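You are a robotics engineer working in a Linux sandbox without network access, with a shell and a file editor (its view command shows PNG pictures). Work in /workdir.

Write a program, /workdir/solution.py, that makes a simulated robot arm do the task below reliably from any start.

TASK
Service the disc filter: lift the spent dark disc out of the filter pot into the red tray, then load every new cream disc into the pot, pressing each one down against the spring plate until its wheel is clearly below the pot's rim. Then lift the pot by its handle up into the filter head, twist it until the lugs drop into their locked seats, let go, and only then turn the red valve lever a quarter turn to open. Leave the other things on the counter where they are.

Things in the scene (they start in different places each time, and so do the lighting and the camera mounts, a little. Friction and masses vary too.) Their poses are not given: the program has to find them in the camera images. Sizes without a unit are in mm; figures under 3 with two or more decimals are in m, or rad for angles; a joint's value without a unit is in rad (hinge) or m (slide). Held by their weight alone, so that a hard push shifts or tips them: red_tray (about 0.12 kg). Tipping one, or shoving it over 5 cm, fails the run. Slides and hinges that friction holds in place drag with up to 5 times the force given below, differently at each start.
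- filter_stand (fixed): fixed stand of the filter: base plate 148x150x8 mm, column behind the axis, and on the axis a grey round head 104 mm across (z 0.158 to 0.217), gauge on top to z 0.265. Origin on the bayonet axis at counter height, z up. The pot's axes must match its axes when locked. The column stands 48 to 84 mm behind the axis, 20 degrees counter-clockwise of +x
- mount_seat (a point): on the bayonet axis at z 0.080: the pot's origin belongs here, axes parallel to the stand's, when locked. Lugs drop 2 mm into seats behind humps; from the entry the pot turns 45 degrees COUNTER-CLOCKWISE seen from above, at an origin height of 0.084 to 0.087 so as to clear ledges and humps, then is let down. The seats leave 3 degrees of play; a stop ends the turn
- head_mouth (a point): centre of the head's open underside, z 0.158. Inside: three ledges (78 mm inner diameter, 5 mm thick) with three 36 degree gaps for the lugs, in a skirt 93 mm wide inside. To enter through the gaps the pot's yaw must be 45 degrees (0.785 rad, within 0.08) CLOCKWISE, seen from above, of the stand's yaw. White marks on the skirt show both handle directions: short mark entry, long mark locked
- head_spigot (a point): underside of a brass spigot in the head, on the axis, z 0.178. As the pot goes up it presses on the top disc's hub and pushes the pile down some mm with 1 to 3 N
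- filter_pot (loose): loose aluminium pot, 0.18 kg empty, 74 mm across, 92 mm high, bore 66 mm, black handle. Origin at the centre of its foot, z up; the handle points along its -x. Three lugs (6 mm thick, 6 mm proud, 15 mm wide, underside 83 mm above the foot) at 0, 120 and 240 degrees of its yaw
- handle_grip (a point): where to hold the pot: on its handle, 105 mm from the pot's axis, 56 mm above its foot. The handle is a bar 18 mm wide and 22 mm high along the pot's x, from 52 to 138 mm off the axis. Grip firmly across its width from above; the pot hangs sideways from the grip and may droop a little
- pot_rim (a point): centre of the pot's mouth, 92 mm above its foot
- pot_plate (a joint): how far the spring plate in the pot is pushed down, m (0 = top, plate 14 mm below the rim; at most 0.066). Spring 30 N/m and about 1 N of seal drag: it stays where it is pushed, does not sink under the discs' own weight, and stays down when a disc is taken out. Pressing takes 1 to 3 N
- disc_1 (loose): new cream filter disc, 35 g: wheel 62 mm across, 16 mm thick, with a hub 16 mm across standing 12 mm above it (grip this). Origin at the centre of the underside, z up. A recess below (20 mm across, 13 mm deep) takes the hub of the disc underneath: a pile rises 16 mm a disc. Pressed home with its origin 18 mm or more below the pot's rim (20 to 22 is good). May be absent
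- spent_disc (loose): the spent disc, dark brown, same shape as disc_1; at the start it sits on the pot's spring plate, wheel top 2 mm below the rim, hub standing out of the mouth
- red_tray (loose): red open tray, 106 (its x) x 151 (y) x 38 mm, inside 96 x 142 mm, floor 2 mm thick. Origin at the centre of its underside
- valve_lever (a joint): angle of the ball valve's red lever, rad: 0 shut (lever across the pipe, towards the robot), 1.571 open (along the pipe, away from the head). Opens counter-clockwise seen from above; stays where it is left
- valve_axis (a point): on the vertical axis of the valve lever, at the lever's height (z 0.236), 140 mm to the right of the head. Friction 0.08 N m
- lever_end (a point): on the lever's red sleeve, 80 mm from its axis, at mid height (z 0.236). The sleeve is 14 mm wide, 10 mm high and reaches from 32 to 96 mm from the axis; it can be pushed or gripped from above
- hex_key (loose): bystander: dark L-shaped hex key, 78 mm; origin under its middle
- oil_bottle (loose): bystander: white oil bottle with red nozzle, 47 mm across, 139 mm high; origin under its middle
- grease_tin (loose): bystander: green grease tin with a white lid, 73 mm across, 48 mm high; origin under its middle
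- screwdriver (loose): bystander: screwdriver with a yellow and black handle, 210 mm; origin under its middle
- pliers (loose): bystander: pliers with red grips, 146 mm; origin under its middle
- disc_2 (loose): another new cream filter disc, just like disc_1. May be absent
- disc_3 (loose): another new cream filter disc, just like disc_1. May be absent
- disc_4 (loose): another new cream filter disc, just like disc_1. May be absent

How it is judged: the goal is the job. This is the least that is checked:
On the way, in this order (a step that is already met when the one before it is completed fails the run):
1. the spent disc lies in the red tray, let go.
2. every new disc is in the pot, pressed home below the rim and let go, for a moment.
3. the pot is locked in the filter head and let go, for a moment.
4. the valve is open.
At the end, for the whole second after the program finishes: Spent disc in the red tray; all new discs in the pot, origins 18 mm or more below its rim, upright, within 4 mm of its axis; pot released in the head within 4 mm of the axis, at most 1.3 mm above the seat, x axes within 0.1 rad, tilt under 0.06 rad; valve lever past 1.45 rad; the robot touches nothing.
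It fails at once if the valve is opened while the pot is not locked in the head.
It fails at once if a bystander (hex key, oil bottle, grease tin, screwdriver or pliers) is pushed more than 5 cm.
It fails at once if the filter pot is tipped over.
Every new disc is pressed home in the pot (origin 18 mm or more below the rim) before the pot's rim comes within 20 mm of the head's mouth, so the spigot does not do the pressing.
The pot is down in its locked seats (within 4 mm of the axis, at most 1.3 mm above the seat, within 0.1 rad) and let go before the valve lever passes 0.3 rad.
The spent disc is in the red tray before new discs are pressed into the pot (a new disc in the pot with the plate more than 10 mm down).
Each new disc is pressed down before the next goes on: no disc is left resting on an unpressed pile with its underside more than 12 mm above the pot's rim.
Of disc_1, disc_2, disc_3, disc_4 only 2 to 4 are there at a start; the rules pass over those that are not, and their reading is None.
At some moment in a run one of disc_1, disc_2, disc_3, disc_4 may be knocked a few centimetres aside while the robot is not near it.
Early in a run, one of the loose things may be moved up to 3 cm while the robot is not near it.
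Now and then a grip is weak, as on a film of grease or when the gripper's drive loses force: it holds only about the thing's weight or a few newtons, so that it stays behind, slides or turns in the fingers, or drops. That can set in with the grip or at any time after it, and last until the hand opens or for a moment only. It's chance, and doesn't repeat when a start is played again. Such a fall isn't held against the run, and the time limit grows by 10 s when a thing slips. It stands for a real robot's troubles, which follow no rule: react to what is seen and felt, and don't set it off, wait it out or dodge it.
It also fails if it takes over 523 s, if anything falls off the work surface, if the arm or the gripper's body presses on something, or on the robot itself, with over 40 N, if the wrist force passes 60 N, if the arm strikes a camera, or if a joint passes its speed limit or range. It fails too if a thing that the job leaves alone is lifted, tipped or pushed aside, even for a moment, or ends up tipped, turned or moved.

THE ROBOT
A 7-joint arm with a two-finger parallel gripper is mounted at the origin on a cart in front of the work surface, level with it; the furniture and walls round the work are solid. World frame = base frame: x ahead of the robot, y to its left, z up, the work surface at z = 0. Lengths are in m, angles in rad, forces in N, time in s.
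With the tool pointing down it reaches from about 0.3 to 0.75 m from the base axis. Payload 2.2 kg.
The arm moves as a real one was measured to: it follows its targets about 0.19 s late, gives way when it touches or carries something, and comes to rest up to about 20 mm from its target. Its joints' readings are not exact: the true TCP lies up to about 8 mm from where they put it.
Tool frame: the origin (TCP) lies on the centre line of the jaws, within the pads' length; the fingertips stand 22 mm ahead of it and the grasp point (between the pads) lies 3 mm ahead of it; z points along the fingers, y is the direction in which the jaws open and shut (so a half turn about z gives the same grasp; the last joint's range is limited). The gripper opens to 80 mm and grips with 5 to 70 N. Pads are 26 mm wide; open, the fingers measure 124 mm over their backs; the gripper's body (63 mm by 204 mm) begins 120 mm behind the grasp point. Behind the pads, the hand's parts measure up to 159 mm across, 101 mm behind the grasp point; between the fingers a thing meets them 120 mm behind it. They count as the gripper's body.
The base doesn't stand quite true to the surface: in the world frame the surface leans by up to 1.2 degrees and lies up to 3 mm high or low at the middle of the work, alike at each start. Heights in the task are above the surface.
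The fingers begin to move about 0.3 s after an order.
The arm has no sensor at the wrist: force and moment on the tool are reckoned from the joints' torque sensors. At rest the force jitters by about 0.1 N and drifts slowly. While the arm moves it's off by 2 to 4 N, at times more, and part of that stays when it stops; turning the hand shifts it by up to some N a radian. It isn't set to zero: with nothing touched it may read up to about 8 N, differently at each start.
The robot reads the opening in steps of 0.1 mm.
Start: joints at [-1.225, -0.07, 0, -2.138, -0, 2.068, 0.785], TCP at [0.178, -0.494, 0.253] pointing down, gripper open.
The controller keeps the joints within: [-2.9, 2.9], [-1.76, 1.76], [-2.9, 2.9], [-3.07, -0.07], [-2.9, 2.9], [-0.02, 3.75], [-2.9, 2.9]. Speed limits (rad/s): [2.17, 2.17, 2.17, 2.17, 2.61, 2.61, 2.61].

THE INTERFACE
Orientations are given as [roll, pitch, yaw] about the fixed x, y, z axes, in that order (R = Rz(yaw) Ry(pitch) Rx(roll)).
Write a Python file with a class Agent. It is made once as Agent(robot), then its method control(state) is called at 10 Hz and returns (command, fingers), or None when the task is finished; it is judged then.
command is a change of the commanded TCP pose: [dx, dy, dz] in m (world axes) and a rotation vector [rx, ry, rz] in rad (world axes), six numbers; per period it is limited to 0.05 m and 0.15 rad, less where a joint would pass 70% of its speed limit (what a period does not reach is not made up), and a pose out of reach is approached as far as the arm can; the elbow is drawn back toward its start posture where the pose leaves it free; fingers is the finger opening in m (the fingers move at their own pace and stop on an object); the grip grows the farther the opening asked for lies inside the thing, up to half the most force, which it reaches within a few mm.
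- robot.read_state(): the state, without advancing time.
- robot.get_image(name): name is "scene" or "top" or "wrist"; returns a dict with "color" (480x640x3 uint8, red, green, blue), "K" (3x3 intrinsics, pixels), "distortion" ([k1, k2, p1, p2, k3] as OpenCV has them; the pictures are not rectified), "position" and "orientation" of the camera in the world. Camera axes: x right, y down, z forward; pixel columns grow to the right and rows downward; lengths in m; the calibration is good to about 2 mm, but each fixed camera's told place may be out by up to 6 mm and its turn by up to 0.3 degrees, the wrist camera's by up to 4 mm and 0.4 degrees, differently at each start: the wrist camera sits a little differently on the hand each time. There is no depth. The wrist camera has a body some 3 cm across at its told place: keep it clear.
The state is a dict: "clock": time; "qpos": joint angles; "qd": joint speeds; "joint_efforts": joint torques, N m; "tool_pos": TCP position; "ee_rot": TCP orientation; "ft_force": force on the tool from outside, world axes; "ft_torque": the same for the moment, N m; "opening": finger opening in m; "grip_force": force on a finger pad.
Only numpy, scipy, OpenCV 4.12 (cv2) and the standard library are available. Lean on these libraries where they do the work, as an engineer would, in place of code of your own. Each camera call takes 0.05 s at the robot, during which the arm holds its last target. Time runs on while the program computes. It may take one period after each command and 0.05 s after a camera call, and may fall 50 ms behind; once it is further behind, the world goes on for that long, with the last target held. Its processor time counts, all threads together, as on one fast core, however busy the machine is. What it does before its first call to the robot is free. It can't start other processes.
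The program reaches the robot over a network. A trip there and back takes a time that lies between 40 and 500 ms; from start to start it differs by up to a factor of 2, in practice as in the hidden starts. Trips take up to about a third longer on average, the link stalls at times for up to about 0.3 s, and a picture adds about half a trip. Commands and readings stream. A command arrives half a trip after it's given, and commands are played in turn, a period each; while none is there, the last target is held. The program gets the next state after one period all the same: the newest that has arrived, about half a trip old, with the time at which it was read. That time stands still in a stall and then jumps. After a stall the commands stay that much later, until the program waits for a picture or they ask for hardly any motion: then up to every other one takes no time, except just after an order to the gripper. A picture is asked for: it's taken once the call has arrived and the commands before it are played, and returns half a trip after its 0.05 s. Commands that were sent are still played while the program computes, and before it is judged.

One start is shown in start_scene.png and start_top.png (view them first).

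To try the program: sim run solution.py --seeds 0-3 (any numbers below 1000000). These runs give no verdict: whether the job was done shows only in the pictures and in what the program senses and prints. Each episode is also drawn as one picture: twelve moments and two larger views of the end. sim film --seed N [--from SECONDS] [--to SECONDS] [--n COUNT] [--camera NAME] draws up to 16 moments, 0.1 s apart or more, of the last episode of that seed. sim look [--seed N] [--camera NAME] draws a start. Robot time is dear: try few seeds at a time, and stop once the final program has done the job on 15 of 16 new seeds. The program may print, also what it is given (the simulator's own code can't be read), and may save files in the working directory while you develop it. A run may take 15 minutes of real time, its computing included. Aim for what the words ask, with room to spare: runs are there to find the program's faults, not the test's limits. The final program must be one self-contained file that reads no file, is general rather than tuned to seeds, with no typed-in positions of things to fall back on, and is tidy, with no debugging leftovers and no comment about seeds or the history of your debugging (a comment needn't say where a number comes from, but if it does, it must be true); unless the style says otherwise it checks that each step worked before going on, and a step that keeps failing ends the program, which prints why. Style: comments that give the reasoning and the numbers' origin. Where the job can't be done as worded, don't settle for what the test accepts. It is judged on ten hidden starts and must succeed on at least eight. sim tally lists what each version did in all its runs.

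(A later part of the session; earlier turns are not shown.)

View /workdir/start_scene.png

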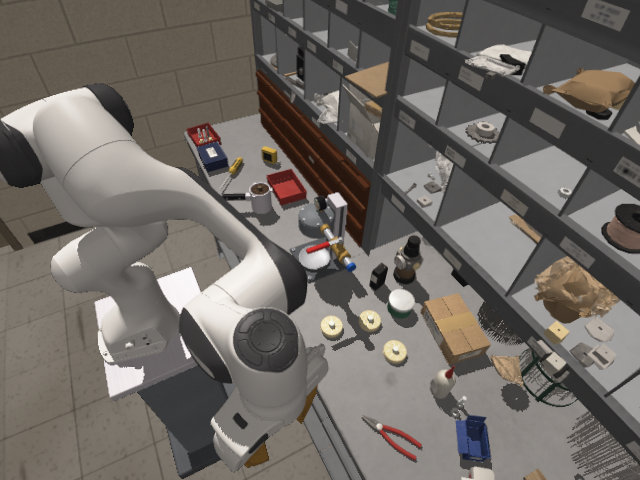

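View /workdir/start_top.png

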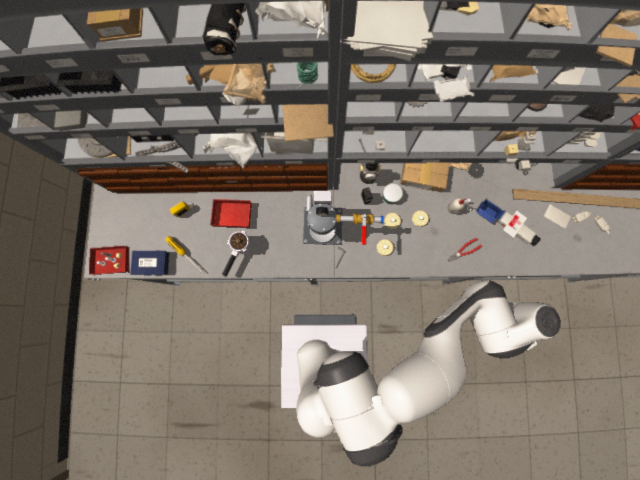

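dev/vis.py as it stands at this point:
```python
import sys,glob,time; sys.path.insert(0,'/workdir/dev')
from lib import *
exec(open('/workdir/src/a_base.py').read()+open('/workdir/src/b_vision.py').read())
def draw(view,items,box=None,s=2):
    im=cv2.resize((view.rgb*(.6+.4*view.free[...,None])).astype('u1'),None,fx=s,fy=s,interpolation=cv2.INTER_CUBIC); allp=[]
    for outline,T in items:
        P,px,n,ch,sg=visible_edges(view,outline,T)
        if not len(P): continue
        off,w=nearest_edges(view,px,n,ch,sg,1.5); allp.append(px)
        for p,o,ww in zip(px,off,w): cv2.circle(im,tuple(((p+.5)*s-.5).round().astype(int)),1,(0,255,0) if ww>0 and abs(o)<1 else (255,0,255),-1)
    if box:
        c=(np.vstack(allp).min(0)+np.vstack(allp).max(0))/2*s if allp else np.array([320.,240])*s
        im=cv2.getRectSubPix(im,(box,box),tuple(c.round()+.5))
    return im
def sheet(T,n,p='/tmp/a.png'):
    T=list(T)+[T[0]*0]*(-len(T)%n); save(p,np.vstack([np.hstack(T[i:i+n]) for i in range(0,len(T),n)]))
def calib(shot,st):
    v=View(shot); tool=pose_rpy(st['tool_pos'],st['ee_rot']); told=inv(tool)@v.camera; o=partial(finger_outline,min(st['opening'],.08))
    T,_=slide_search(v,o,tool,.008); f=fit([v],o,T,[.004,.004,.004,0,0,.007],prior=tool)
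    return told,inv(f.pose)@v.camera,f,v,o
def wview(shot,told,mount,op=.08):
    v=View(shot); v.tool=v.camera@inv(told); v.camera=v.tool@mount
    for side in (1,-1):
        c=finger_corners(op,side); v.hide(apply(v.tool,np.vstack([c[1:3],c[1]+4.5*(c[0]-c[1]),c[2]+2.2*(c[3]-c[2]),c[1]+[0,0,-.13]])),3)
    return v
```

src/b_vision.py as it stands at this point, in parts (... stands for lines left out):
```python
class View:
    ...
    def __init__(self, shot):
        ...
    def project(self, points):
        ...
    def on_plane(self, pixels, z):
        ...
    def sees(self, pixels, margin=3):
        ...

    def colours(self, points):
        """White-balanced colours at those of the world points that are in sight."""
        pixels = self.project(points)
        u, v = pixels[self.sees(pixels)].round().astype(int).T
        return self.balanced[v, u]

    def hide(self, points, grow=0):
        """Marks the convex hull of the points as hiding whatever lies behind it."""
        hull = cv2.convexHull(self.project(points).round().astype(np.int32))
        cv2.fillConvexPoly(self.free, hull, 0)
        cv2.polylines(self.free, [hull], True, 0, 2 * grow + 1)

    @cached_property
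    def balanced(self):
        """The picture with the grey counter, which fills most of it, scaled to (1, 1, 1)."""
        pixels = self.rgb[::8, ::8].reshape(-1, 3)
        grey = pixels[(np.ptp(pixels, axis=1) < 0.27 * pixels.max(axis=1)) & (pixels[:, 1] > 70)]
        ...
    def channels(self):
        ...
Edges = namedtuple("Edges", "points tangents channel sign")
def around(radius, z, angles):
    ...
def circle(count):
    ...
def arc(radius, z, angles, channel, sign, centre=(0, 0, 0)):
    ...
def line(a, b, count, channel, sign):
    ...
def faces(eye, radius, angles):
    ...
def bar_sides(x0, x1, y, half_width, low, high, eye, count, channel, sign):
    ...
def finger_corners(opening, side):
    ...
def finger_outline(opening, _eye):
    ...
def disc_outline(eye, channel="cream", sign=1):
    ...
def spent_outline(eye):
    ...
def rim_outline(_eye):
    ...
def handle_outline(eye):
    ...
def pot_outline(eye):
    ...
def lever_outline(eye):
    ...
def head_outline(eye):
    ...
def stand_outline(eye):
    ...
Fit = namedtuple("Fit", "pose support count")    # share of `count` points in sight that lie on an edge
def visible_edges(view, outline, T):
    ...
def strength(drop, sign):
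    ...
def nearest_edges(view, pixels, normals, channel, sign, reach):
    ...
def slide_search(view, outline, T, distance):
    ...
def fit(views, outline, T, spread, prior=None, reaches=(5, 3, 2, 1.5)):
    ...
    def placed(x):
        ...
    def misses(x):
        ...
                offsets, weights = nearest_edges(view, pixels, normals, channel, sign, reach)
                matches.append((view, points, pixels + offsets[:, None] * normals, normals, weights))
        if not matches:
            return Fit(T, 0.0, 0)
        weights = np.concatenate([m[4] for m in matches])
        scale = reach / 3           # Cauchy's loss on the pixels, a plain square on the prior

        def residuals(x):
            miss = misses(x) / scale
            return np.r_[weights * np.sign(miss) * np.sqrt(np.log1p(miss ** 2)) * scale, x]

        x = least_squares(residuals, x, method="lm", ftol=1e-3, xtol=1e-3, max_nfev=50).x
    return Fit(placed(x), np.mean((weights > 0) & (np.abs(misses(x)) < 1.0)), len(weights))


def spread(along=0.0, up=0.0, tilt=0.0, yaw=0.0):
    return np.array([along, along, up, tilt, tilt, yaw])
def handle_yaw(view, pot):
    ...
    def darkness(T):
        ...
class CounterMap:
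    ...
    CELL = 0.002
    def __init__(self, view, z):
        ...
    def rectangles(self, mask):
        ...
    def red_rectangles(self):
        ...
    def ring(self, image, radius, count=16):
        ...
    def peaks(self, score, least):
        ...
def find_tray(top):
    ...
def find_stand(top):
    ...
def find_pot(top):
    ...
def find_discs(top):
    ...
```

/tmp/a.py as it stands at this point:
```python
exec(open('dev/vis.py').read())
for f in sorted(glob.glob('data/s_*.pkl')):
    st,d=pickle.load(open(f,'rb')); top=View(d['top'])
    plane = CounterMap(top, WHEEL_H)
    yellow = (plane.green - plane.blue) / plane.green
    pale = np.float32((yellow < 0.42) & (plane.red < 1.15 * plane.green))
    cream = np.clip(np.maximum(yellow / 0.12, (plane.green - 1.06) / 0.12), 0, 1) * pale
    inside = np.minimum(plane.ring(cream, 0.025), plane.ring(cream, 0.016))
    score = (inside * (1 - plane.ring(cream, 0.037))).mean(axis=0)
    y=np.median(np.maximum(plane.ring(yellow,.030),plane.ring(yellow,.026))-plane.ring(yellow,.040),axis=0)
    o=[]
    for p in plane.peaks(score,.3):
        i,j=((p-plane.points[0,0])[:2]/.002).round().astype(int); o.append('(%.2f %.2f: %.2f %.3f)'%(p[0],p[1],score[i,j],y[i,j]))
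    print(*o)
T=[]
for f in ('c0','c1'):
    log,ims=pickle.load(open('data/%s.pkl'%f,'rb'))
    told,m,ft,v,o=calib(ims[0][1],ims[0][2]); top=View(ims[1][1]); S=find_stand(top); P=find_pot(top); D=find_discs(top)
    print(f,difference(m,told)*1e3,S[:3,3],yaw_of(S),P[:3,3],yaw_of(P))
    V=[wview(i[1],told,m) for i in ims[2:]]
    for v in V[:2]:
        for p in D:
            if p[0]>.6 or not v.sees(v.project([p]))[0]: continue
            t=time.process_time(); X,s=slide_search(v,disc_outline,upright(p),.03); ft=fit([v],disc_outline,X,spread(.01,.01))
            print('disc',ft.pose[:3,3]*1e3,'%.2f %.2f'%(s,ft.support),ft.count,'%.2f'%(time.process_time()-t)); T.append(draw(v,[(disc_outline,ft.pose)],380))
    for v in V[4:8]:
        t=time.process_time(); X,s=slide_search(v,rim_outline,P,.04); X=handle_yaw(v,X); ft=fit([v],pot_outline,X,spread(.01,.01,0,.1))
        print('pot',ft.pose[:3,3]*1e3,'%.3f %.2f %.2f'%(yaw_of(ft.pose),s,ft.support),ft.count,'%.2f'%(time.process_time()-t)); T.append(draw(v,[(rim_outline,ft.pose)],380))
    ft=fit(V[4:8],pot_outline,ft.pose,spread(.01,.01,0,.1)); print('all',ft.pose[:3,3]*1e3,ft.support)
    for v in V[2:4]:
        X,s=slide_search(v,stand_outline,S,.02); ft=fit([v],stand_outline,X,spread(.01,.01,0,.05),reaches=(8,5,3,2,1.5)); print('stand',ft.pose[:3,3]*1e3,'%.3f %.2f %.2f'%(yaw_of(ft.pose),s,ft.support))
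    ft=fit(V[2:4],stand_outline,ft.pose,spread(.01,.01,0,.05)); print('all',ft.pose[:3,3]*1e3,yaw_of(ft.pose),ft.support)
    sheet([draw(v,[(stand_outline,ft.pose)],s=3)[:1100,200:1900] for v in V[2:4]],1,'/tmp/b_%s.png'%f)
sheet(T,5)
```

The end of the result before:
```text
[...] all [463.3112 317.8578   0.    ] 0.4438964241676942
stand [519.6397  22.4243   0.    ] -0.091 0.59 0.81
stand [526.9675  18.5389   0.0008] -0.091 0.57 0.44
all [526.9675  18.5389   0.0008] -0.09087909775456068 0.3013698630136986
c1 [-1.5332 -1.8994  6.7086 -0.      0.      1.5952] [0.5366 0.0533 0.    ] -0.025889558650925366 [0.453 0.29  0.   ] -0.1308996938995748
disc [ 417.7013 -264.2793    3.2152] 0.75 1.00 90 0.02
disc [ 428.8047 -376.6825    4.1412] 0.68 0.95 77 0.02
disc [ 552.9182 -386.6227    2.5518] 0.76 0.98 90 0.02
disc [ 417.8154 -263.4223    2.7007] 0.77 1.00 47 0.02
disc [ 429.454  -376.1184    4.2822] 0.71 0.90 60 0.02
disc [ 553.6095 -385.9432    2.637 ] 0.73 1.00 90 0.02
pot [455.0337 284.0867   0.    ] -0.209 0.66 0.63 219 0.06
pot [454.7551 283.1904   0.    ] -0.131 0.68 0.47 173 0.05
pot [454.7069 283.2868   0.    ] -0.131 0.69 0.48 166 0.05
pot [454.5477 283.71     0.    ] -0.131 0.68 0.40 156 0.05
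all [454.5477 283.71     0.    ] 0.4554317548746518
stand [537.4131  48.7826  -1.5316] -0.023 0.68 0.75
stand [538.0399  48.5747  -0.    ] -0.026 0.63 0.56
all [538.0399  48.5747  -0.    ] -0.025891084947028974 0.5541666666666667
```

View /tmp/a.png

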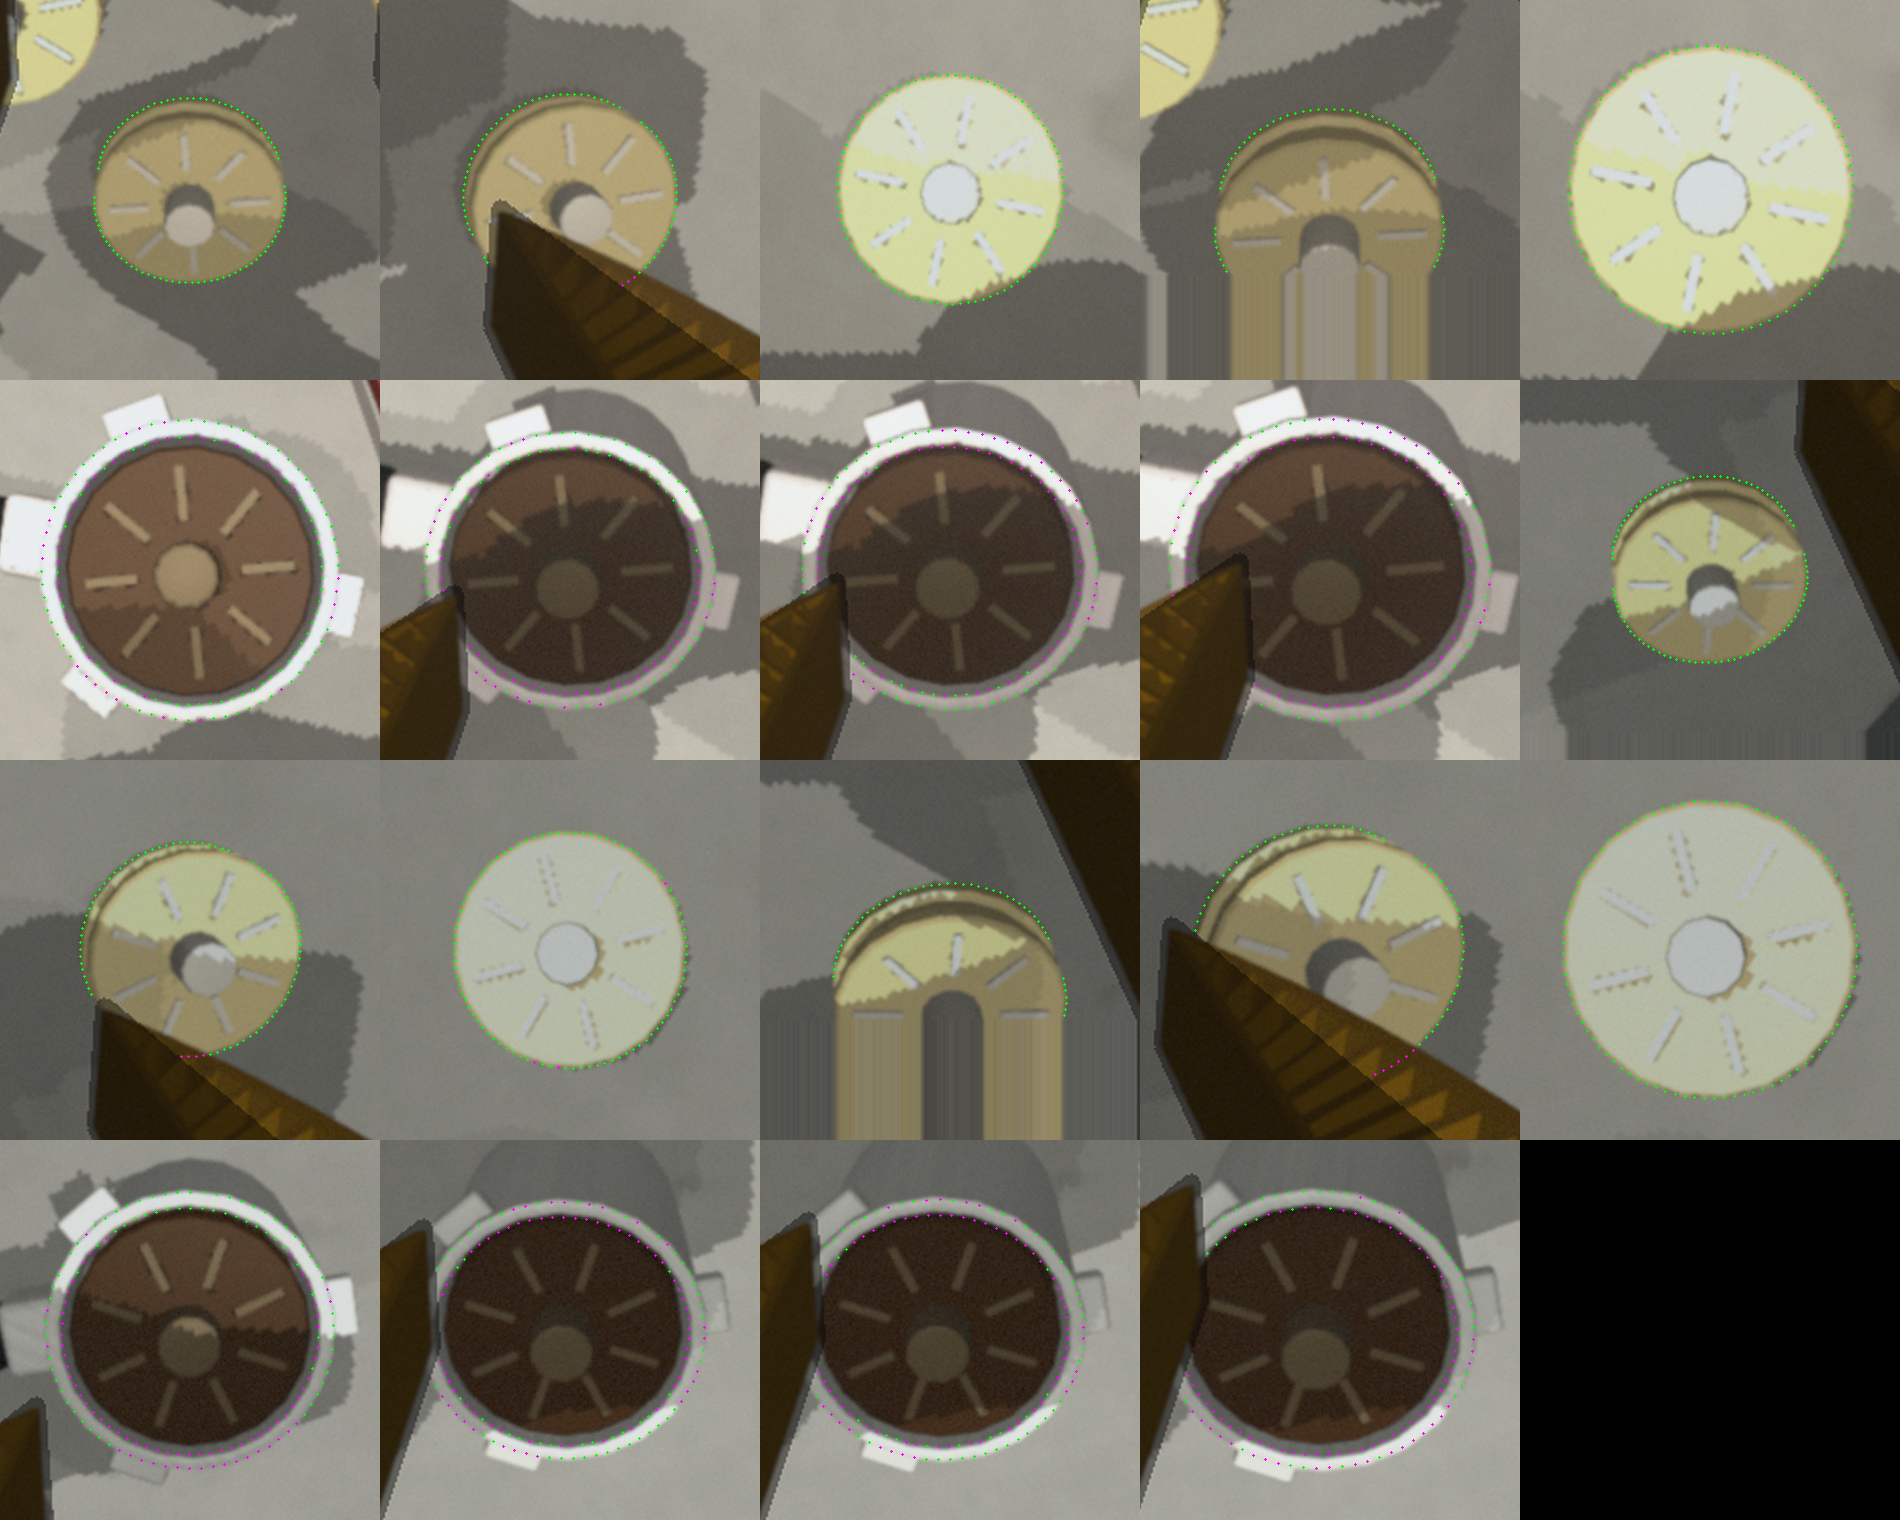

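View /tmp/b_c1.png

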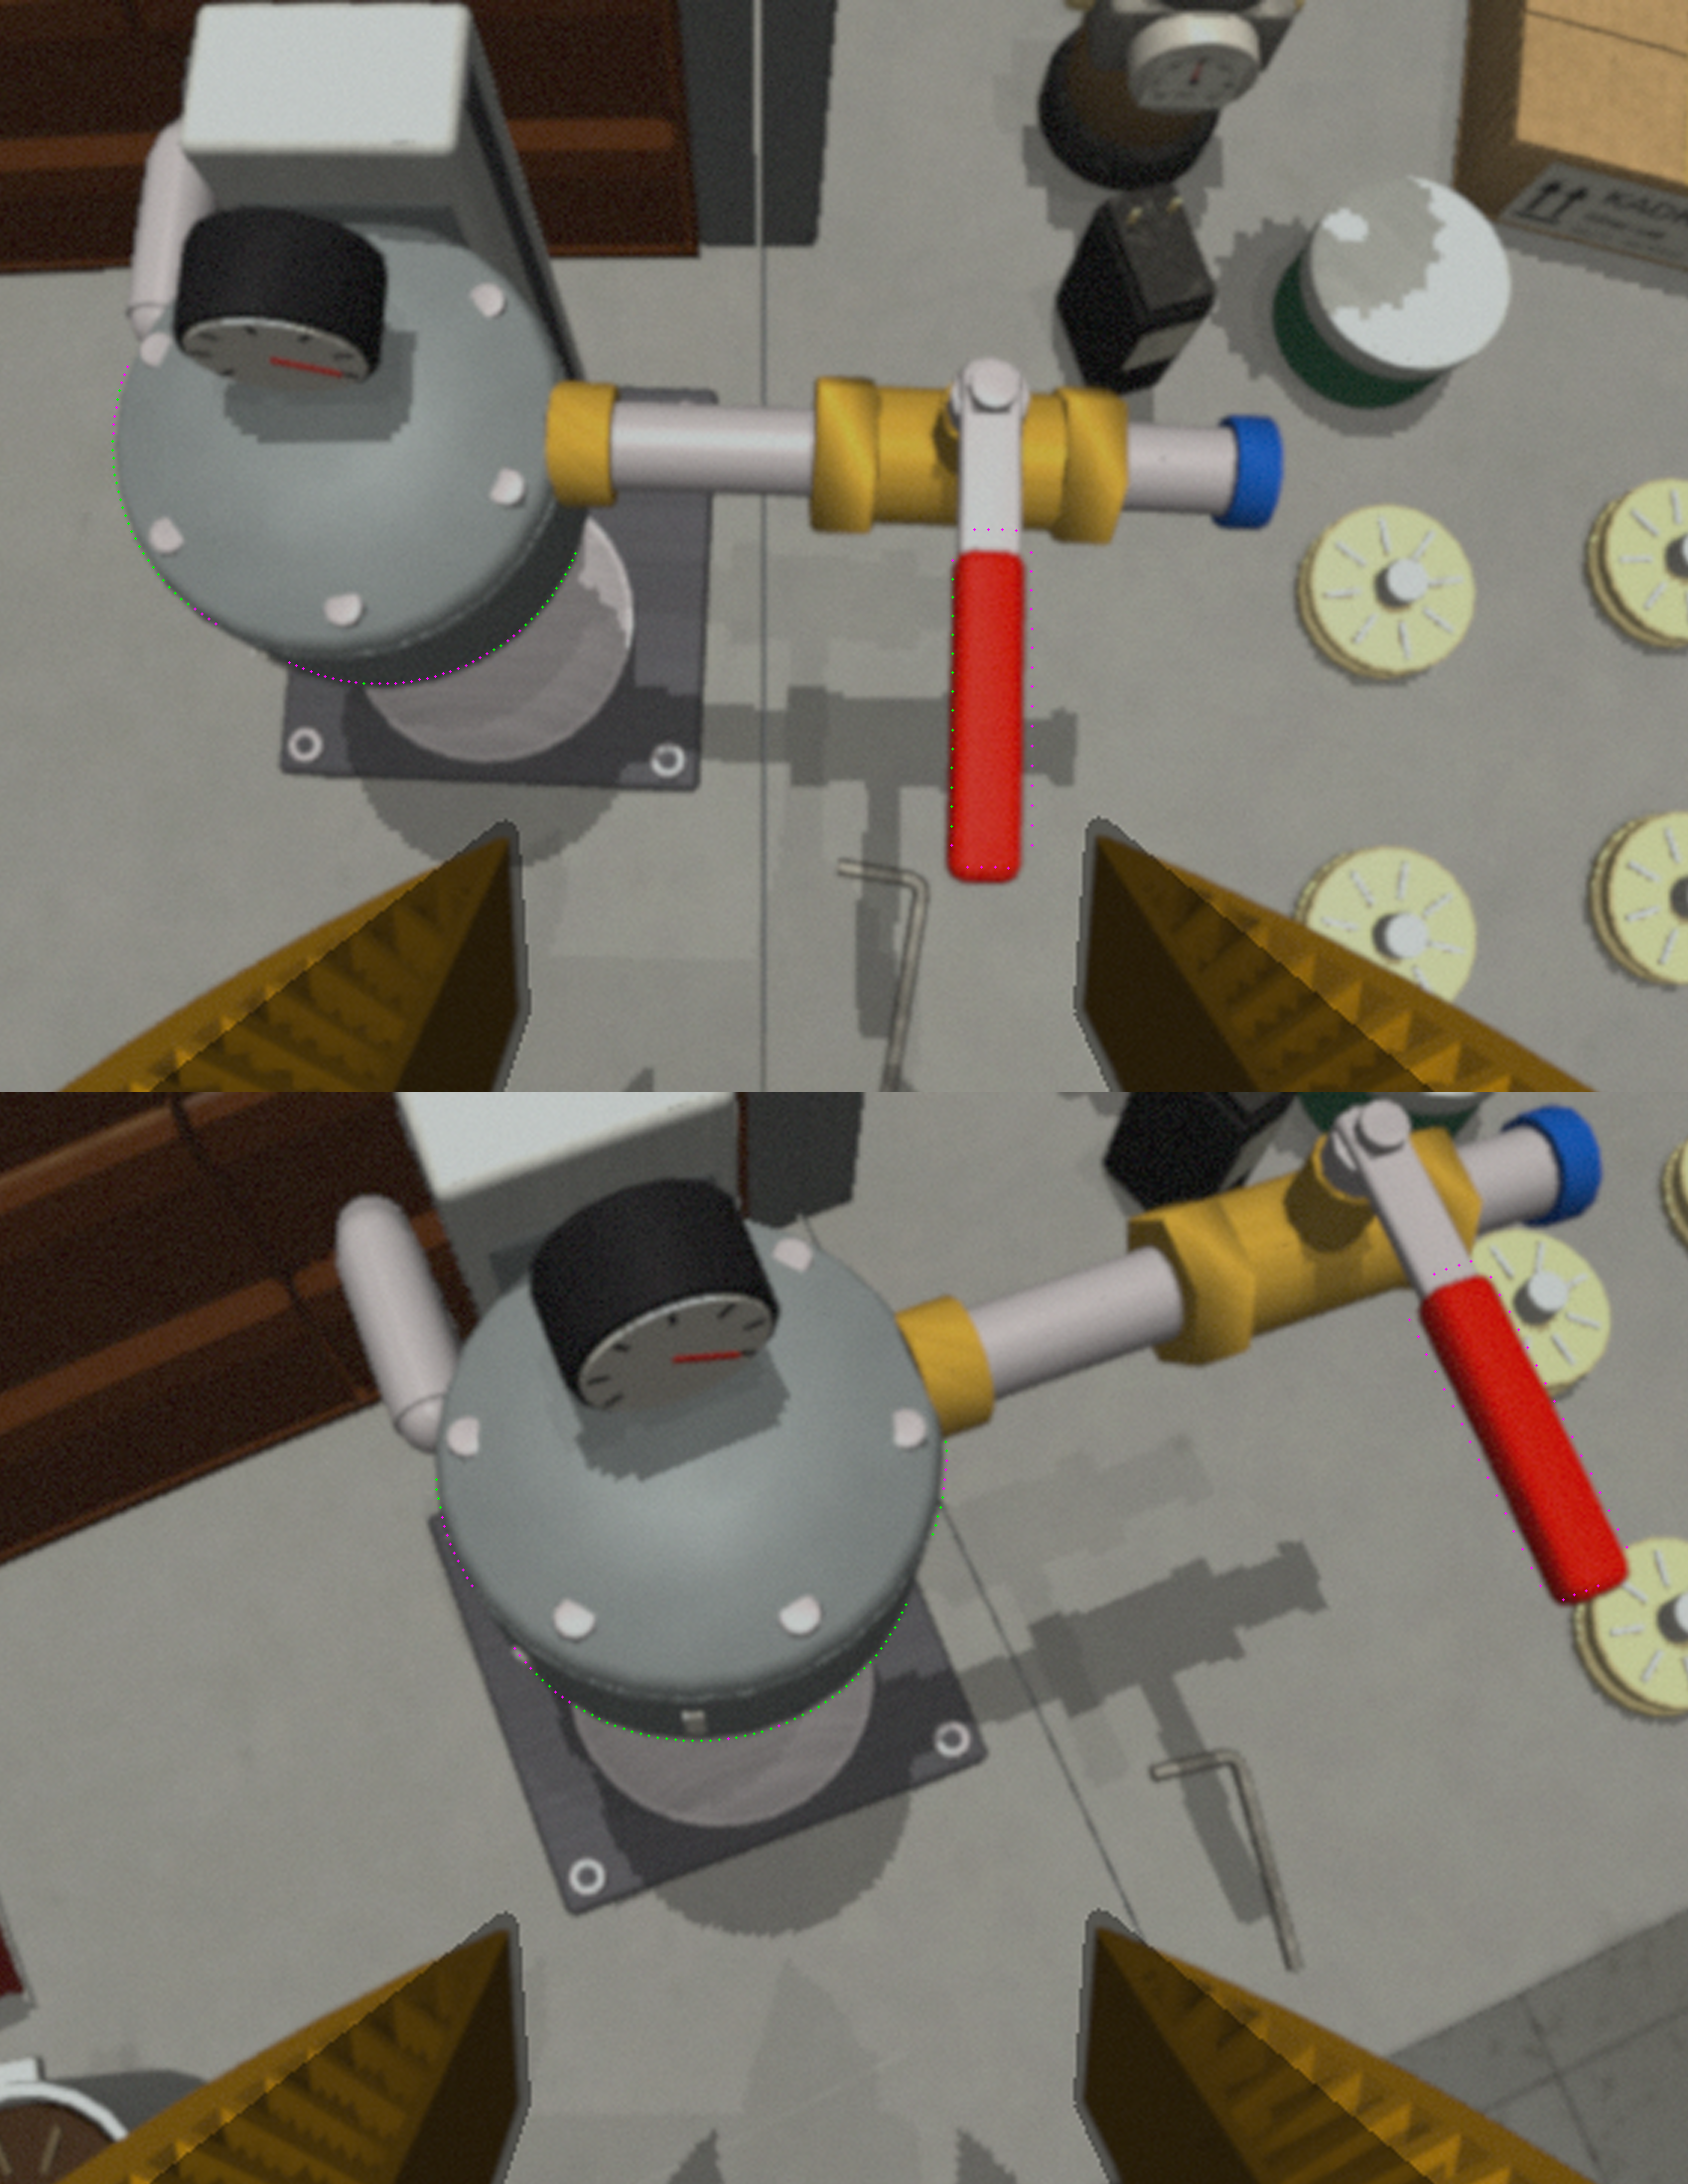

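```bash
cd /workdir; python3 - <<'E'
s=open('src/b_vision.py').read()
s=s.replace('''        def residuals(x):
            miss = misses(x) / scale
            return np.r_[weights * np.sign(miss) * np.sqrt(np.log1p(miss ** 2)) * scale, x]

        x = least_squares(residuals, x, method="lm", ftol=1e-3, xtol=1e-3, max_nfev=50).x''','''        def residuals(step):
            miss = misses(x + step) / scale
            return np.r_[weights * np.sign(miss) * np.sqrt(np.log1p(miss ** 2)) * scale, x + step]

        x = x + least_squares(residuals, np.zeros(6), method="lm", ftol=1e-3, max_nfev=50).x''')
s=s.replace('''    def hide(self, points, grow=0):
        """Marks the convex hull of the points as hiding whatever lies behind it."""
        hull = cv2.convexHull(self.project(points).round().astype(np.int32))
        cv2.fillConvexPoly(self.free, hull, 0)
        cv2.polylines(self.free, [hull], True, 0, 2 * grow + 1)
''','''    def hide(self, pixels):
        """Marks the pixels' convex hull, and the blur round it, as hiding what lies behind."""
        hull = cv2.convexHull(pixels.round().astype(np.int32))
        cv2.fillConvexPoly(self.free, hull, 0)
        cv2.polylines(self.free, [hull], True, 0, 7)

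    def hide_fingers(self, opening):
        for side in (1, -1):
            back, near, far, pad = self.project(apply(self.tool, finger_corners(opening, side)))
            self.hide(np.array([near, far, near + 10 * (back - near), far + 4 * (pad - far)]))
''')
s=s.replace('''    score = (inside * (1 - plane.ring(cream, 0.037))).mean(axis=0)
    return [p * (1, 1, 0) for p in plane.peaks(score, 0.45)]''','''    tinted = np.median(np.maximum(plane.ring(yellow, 0.030), plane.ring(yellow, 0.026)) - plane.ring(yellow, 0.040), axis=0)
    # Discs score 0.8 or more, with a tint of 0.04 or more; white things 0.65 and 0.02 at most.
    score = (inside * (1 - plane.ring(cream, 0.037))).mean(axis=0) * np.clip(0.7 + 10 * tinted, 0.5, 1.1)
    return [p * (1, 1, 0) for p in plane.peaks(score, 0.62)]''')
open('src/b_vision.py','w').write(s)
s=open('dev/vis.py').read()
s=s[:s.index("    for side in (1,-1):")]+"    v.hide_fingers(op); return v\n"
open('dev/vis.py','w').write(s)
s=open('/tmp/a.py').read()
s="exec(open('dev/vis.py').read())\nprint([len(find_discs(View(pickle.load(open(f,'rb'))[1]['top']))) for f in sorted(glob.glob('data/s_*.pkl'))])\n"+s[s.index("T=[]"):]
s=s.replace("    sheet([draw(v,[(stand","""    O=[]
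    for z,vs in ((.008,(V[3],V[2],V[9])),(.213,(V[3],V[2]))):
      for v in vs:
        X,Y=np.meshgrid(np.arange(.1,-.1,-.0004),np.arange(.1,-.1,-.0004),indexing='ij'); uv=v.project(apply(ft.pose,np.c_[X.ravel(),Y.ravel(),X.ravel()*0+z])).reshape(*X.shape,2).astype('f4')
        o=cv2.remap(v.rgb,uv,None,1).astype('u1'); o[::25,::5]=(255,0,0); o[::5,::25]=(255,0,0); o[250]=(0,255,0); o[:,250]=(0,255,0); O.append(o)
    sheet(O,3,'/tmp/c_%s.png'%f)
    sheet([draw(v,[(stand""")
open('/tmp/a.py','w').write(s)
E
OMP_NUM_THREADS=1 python3 /tmp/a.py | grep -v ^disc
```

View /tmp/c_c1.png

View /tmp/b_c1.png

```text
[2, 4, 4, 3, 3, 2, 3, 4, 2, 4, 4, 4, 2, 4, 3, 4]
c0 [-2.3692 -0.7381  0.7304 -0.      0.      2.9535] [0.5163 0.0284 0.    ] -0.09089358884339743 [0.457 0.324 0.   ] -0.5235987755982991
pot [463.6963 318.315    1.1337] -0.573 0.75 0.90 219 0.06
pot [464.1507 318.3624   2.4407] -0.580 0.70 0.80 201 0.07
pot [464.135  318.4306   2.5277] -0.580 0.68 0.80 197 0.06
pot [463.9349 318.736    2.5126] -0.580 0.67 0.78 190 0.06
all [463.911  318.3315   1.7158] 0.7236679058240396
stand [519.4947  21.7292   2.7948] -0.086 0.58 0.90
stand [528.4773  18.8758  -0.3501] -0.077 0.57 0.57
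all [528.213   19.6433   2.6257] -0.09976925900011988 0.4429223744292237
c1 [-1.5332 -1.8994  6.7086 -0.      0.      1.5952] [0.5366 0.0533 0.    ] -0.025889558650925366 [0.453 0.29  0.   ] -0.1308996938995748
pot [455.2231 284.4709   2.4288] -0.207 0.66 0.68 219 0.07
pot [455.477  284.6373   3.0378] -0.191 0.68 0.81 167 0.06
pot [455.4626 284.7251   3.0644] -0.206 0.69 0.71 161 0.06
pot [455.3781 285.125    3.2927] -0.190 0.68 0.79 148 0.06
all [455.3257 284.5707   2.6713] 0.739193083573487
stand [537.4941  49.097   -2.3454] -0.041 0.68 0.82
stand [538.4942  48.5902  -0.0479] -0.038 0.63 0.71
all [538.0097  48.2006  -0.0987] -0.04464373054794084 0.5583333333333333
```

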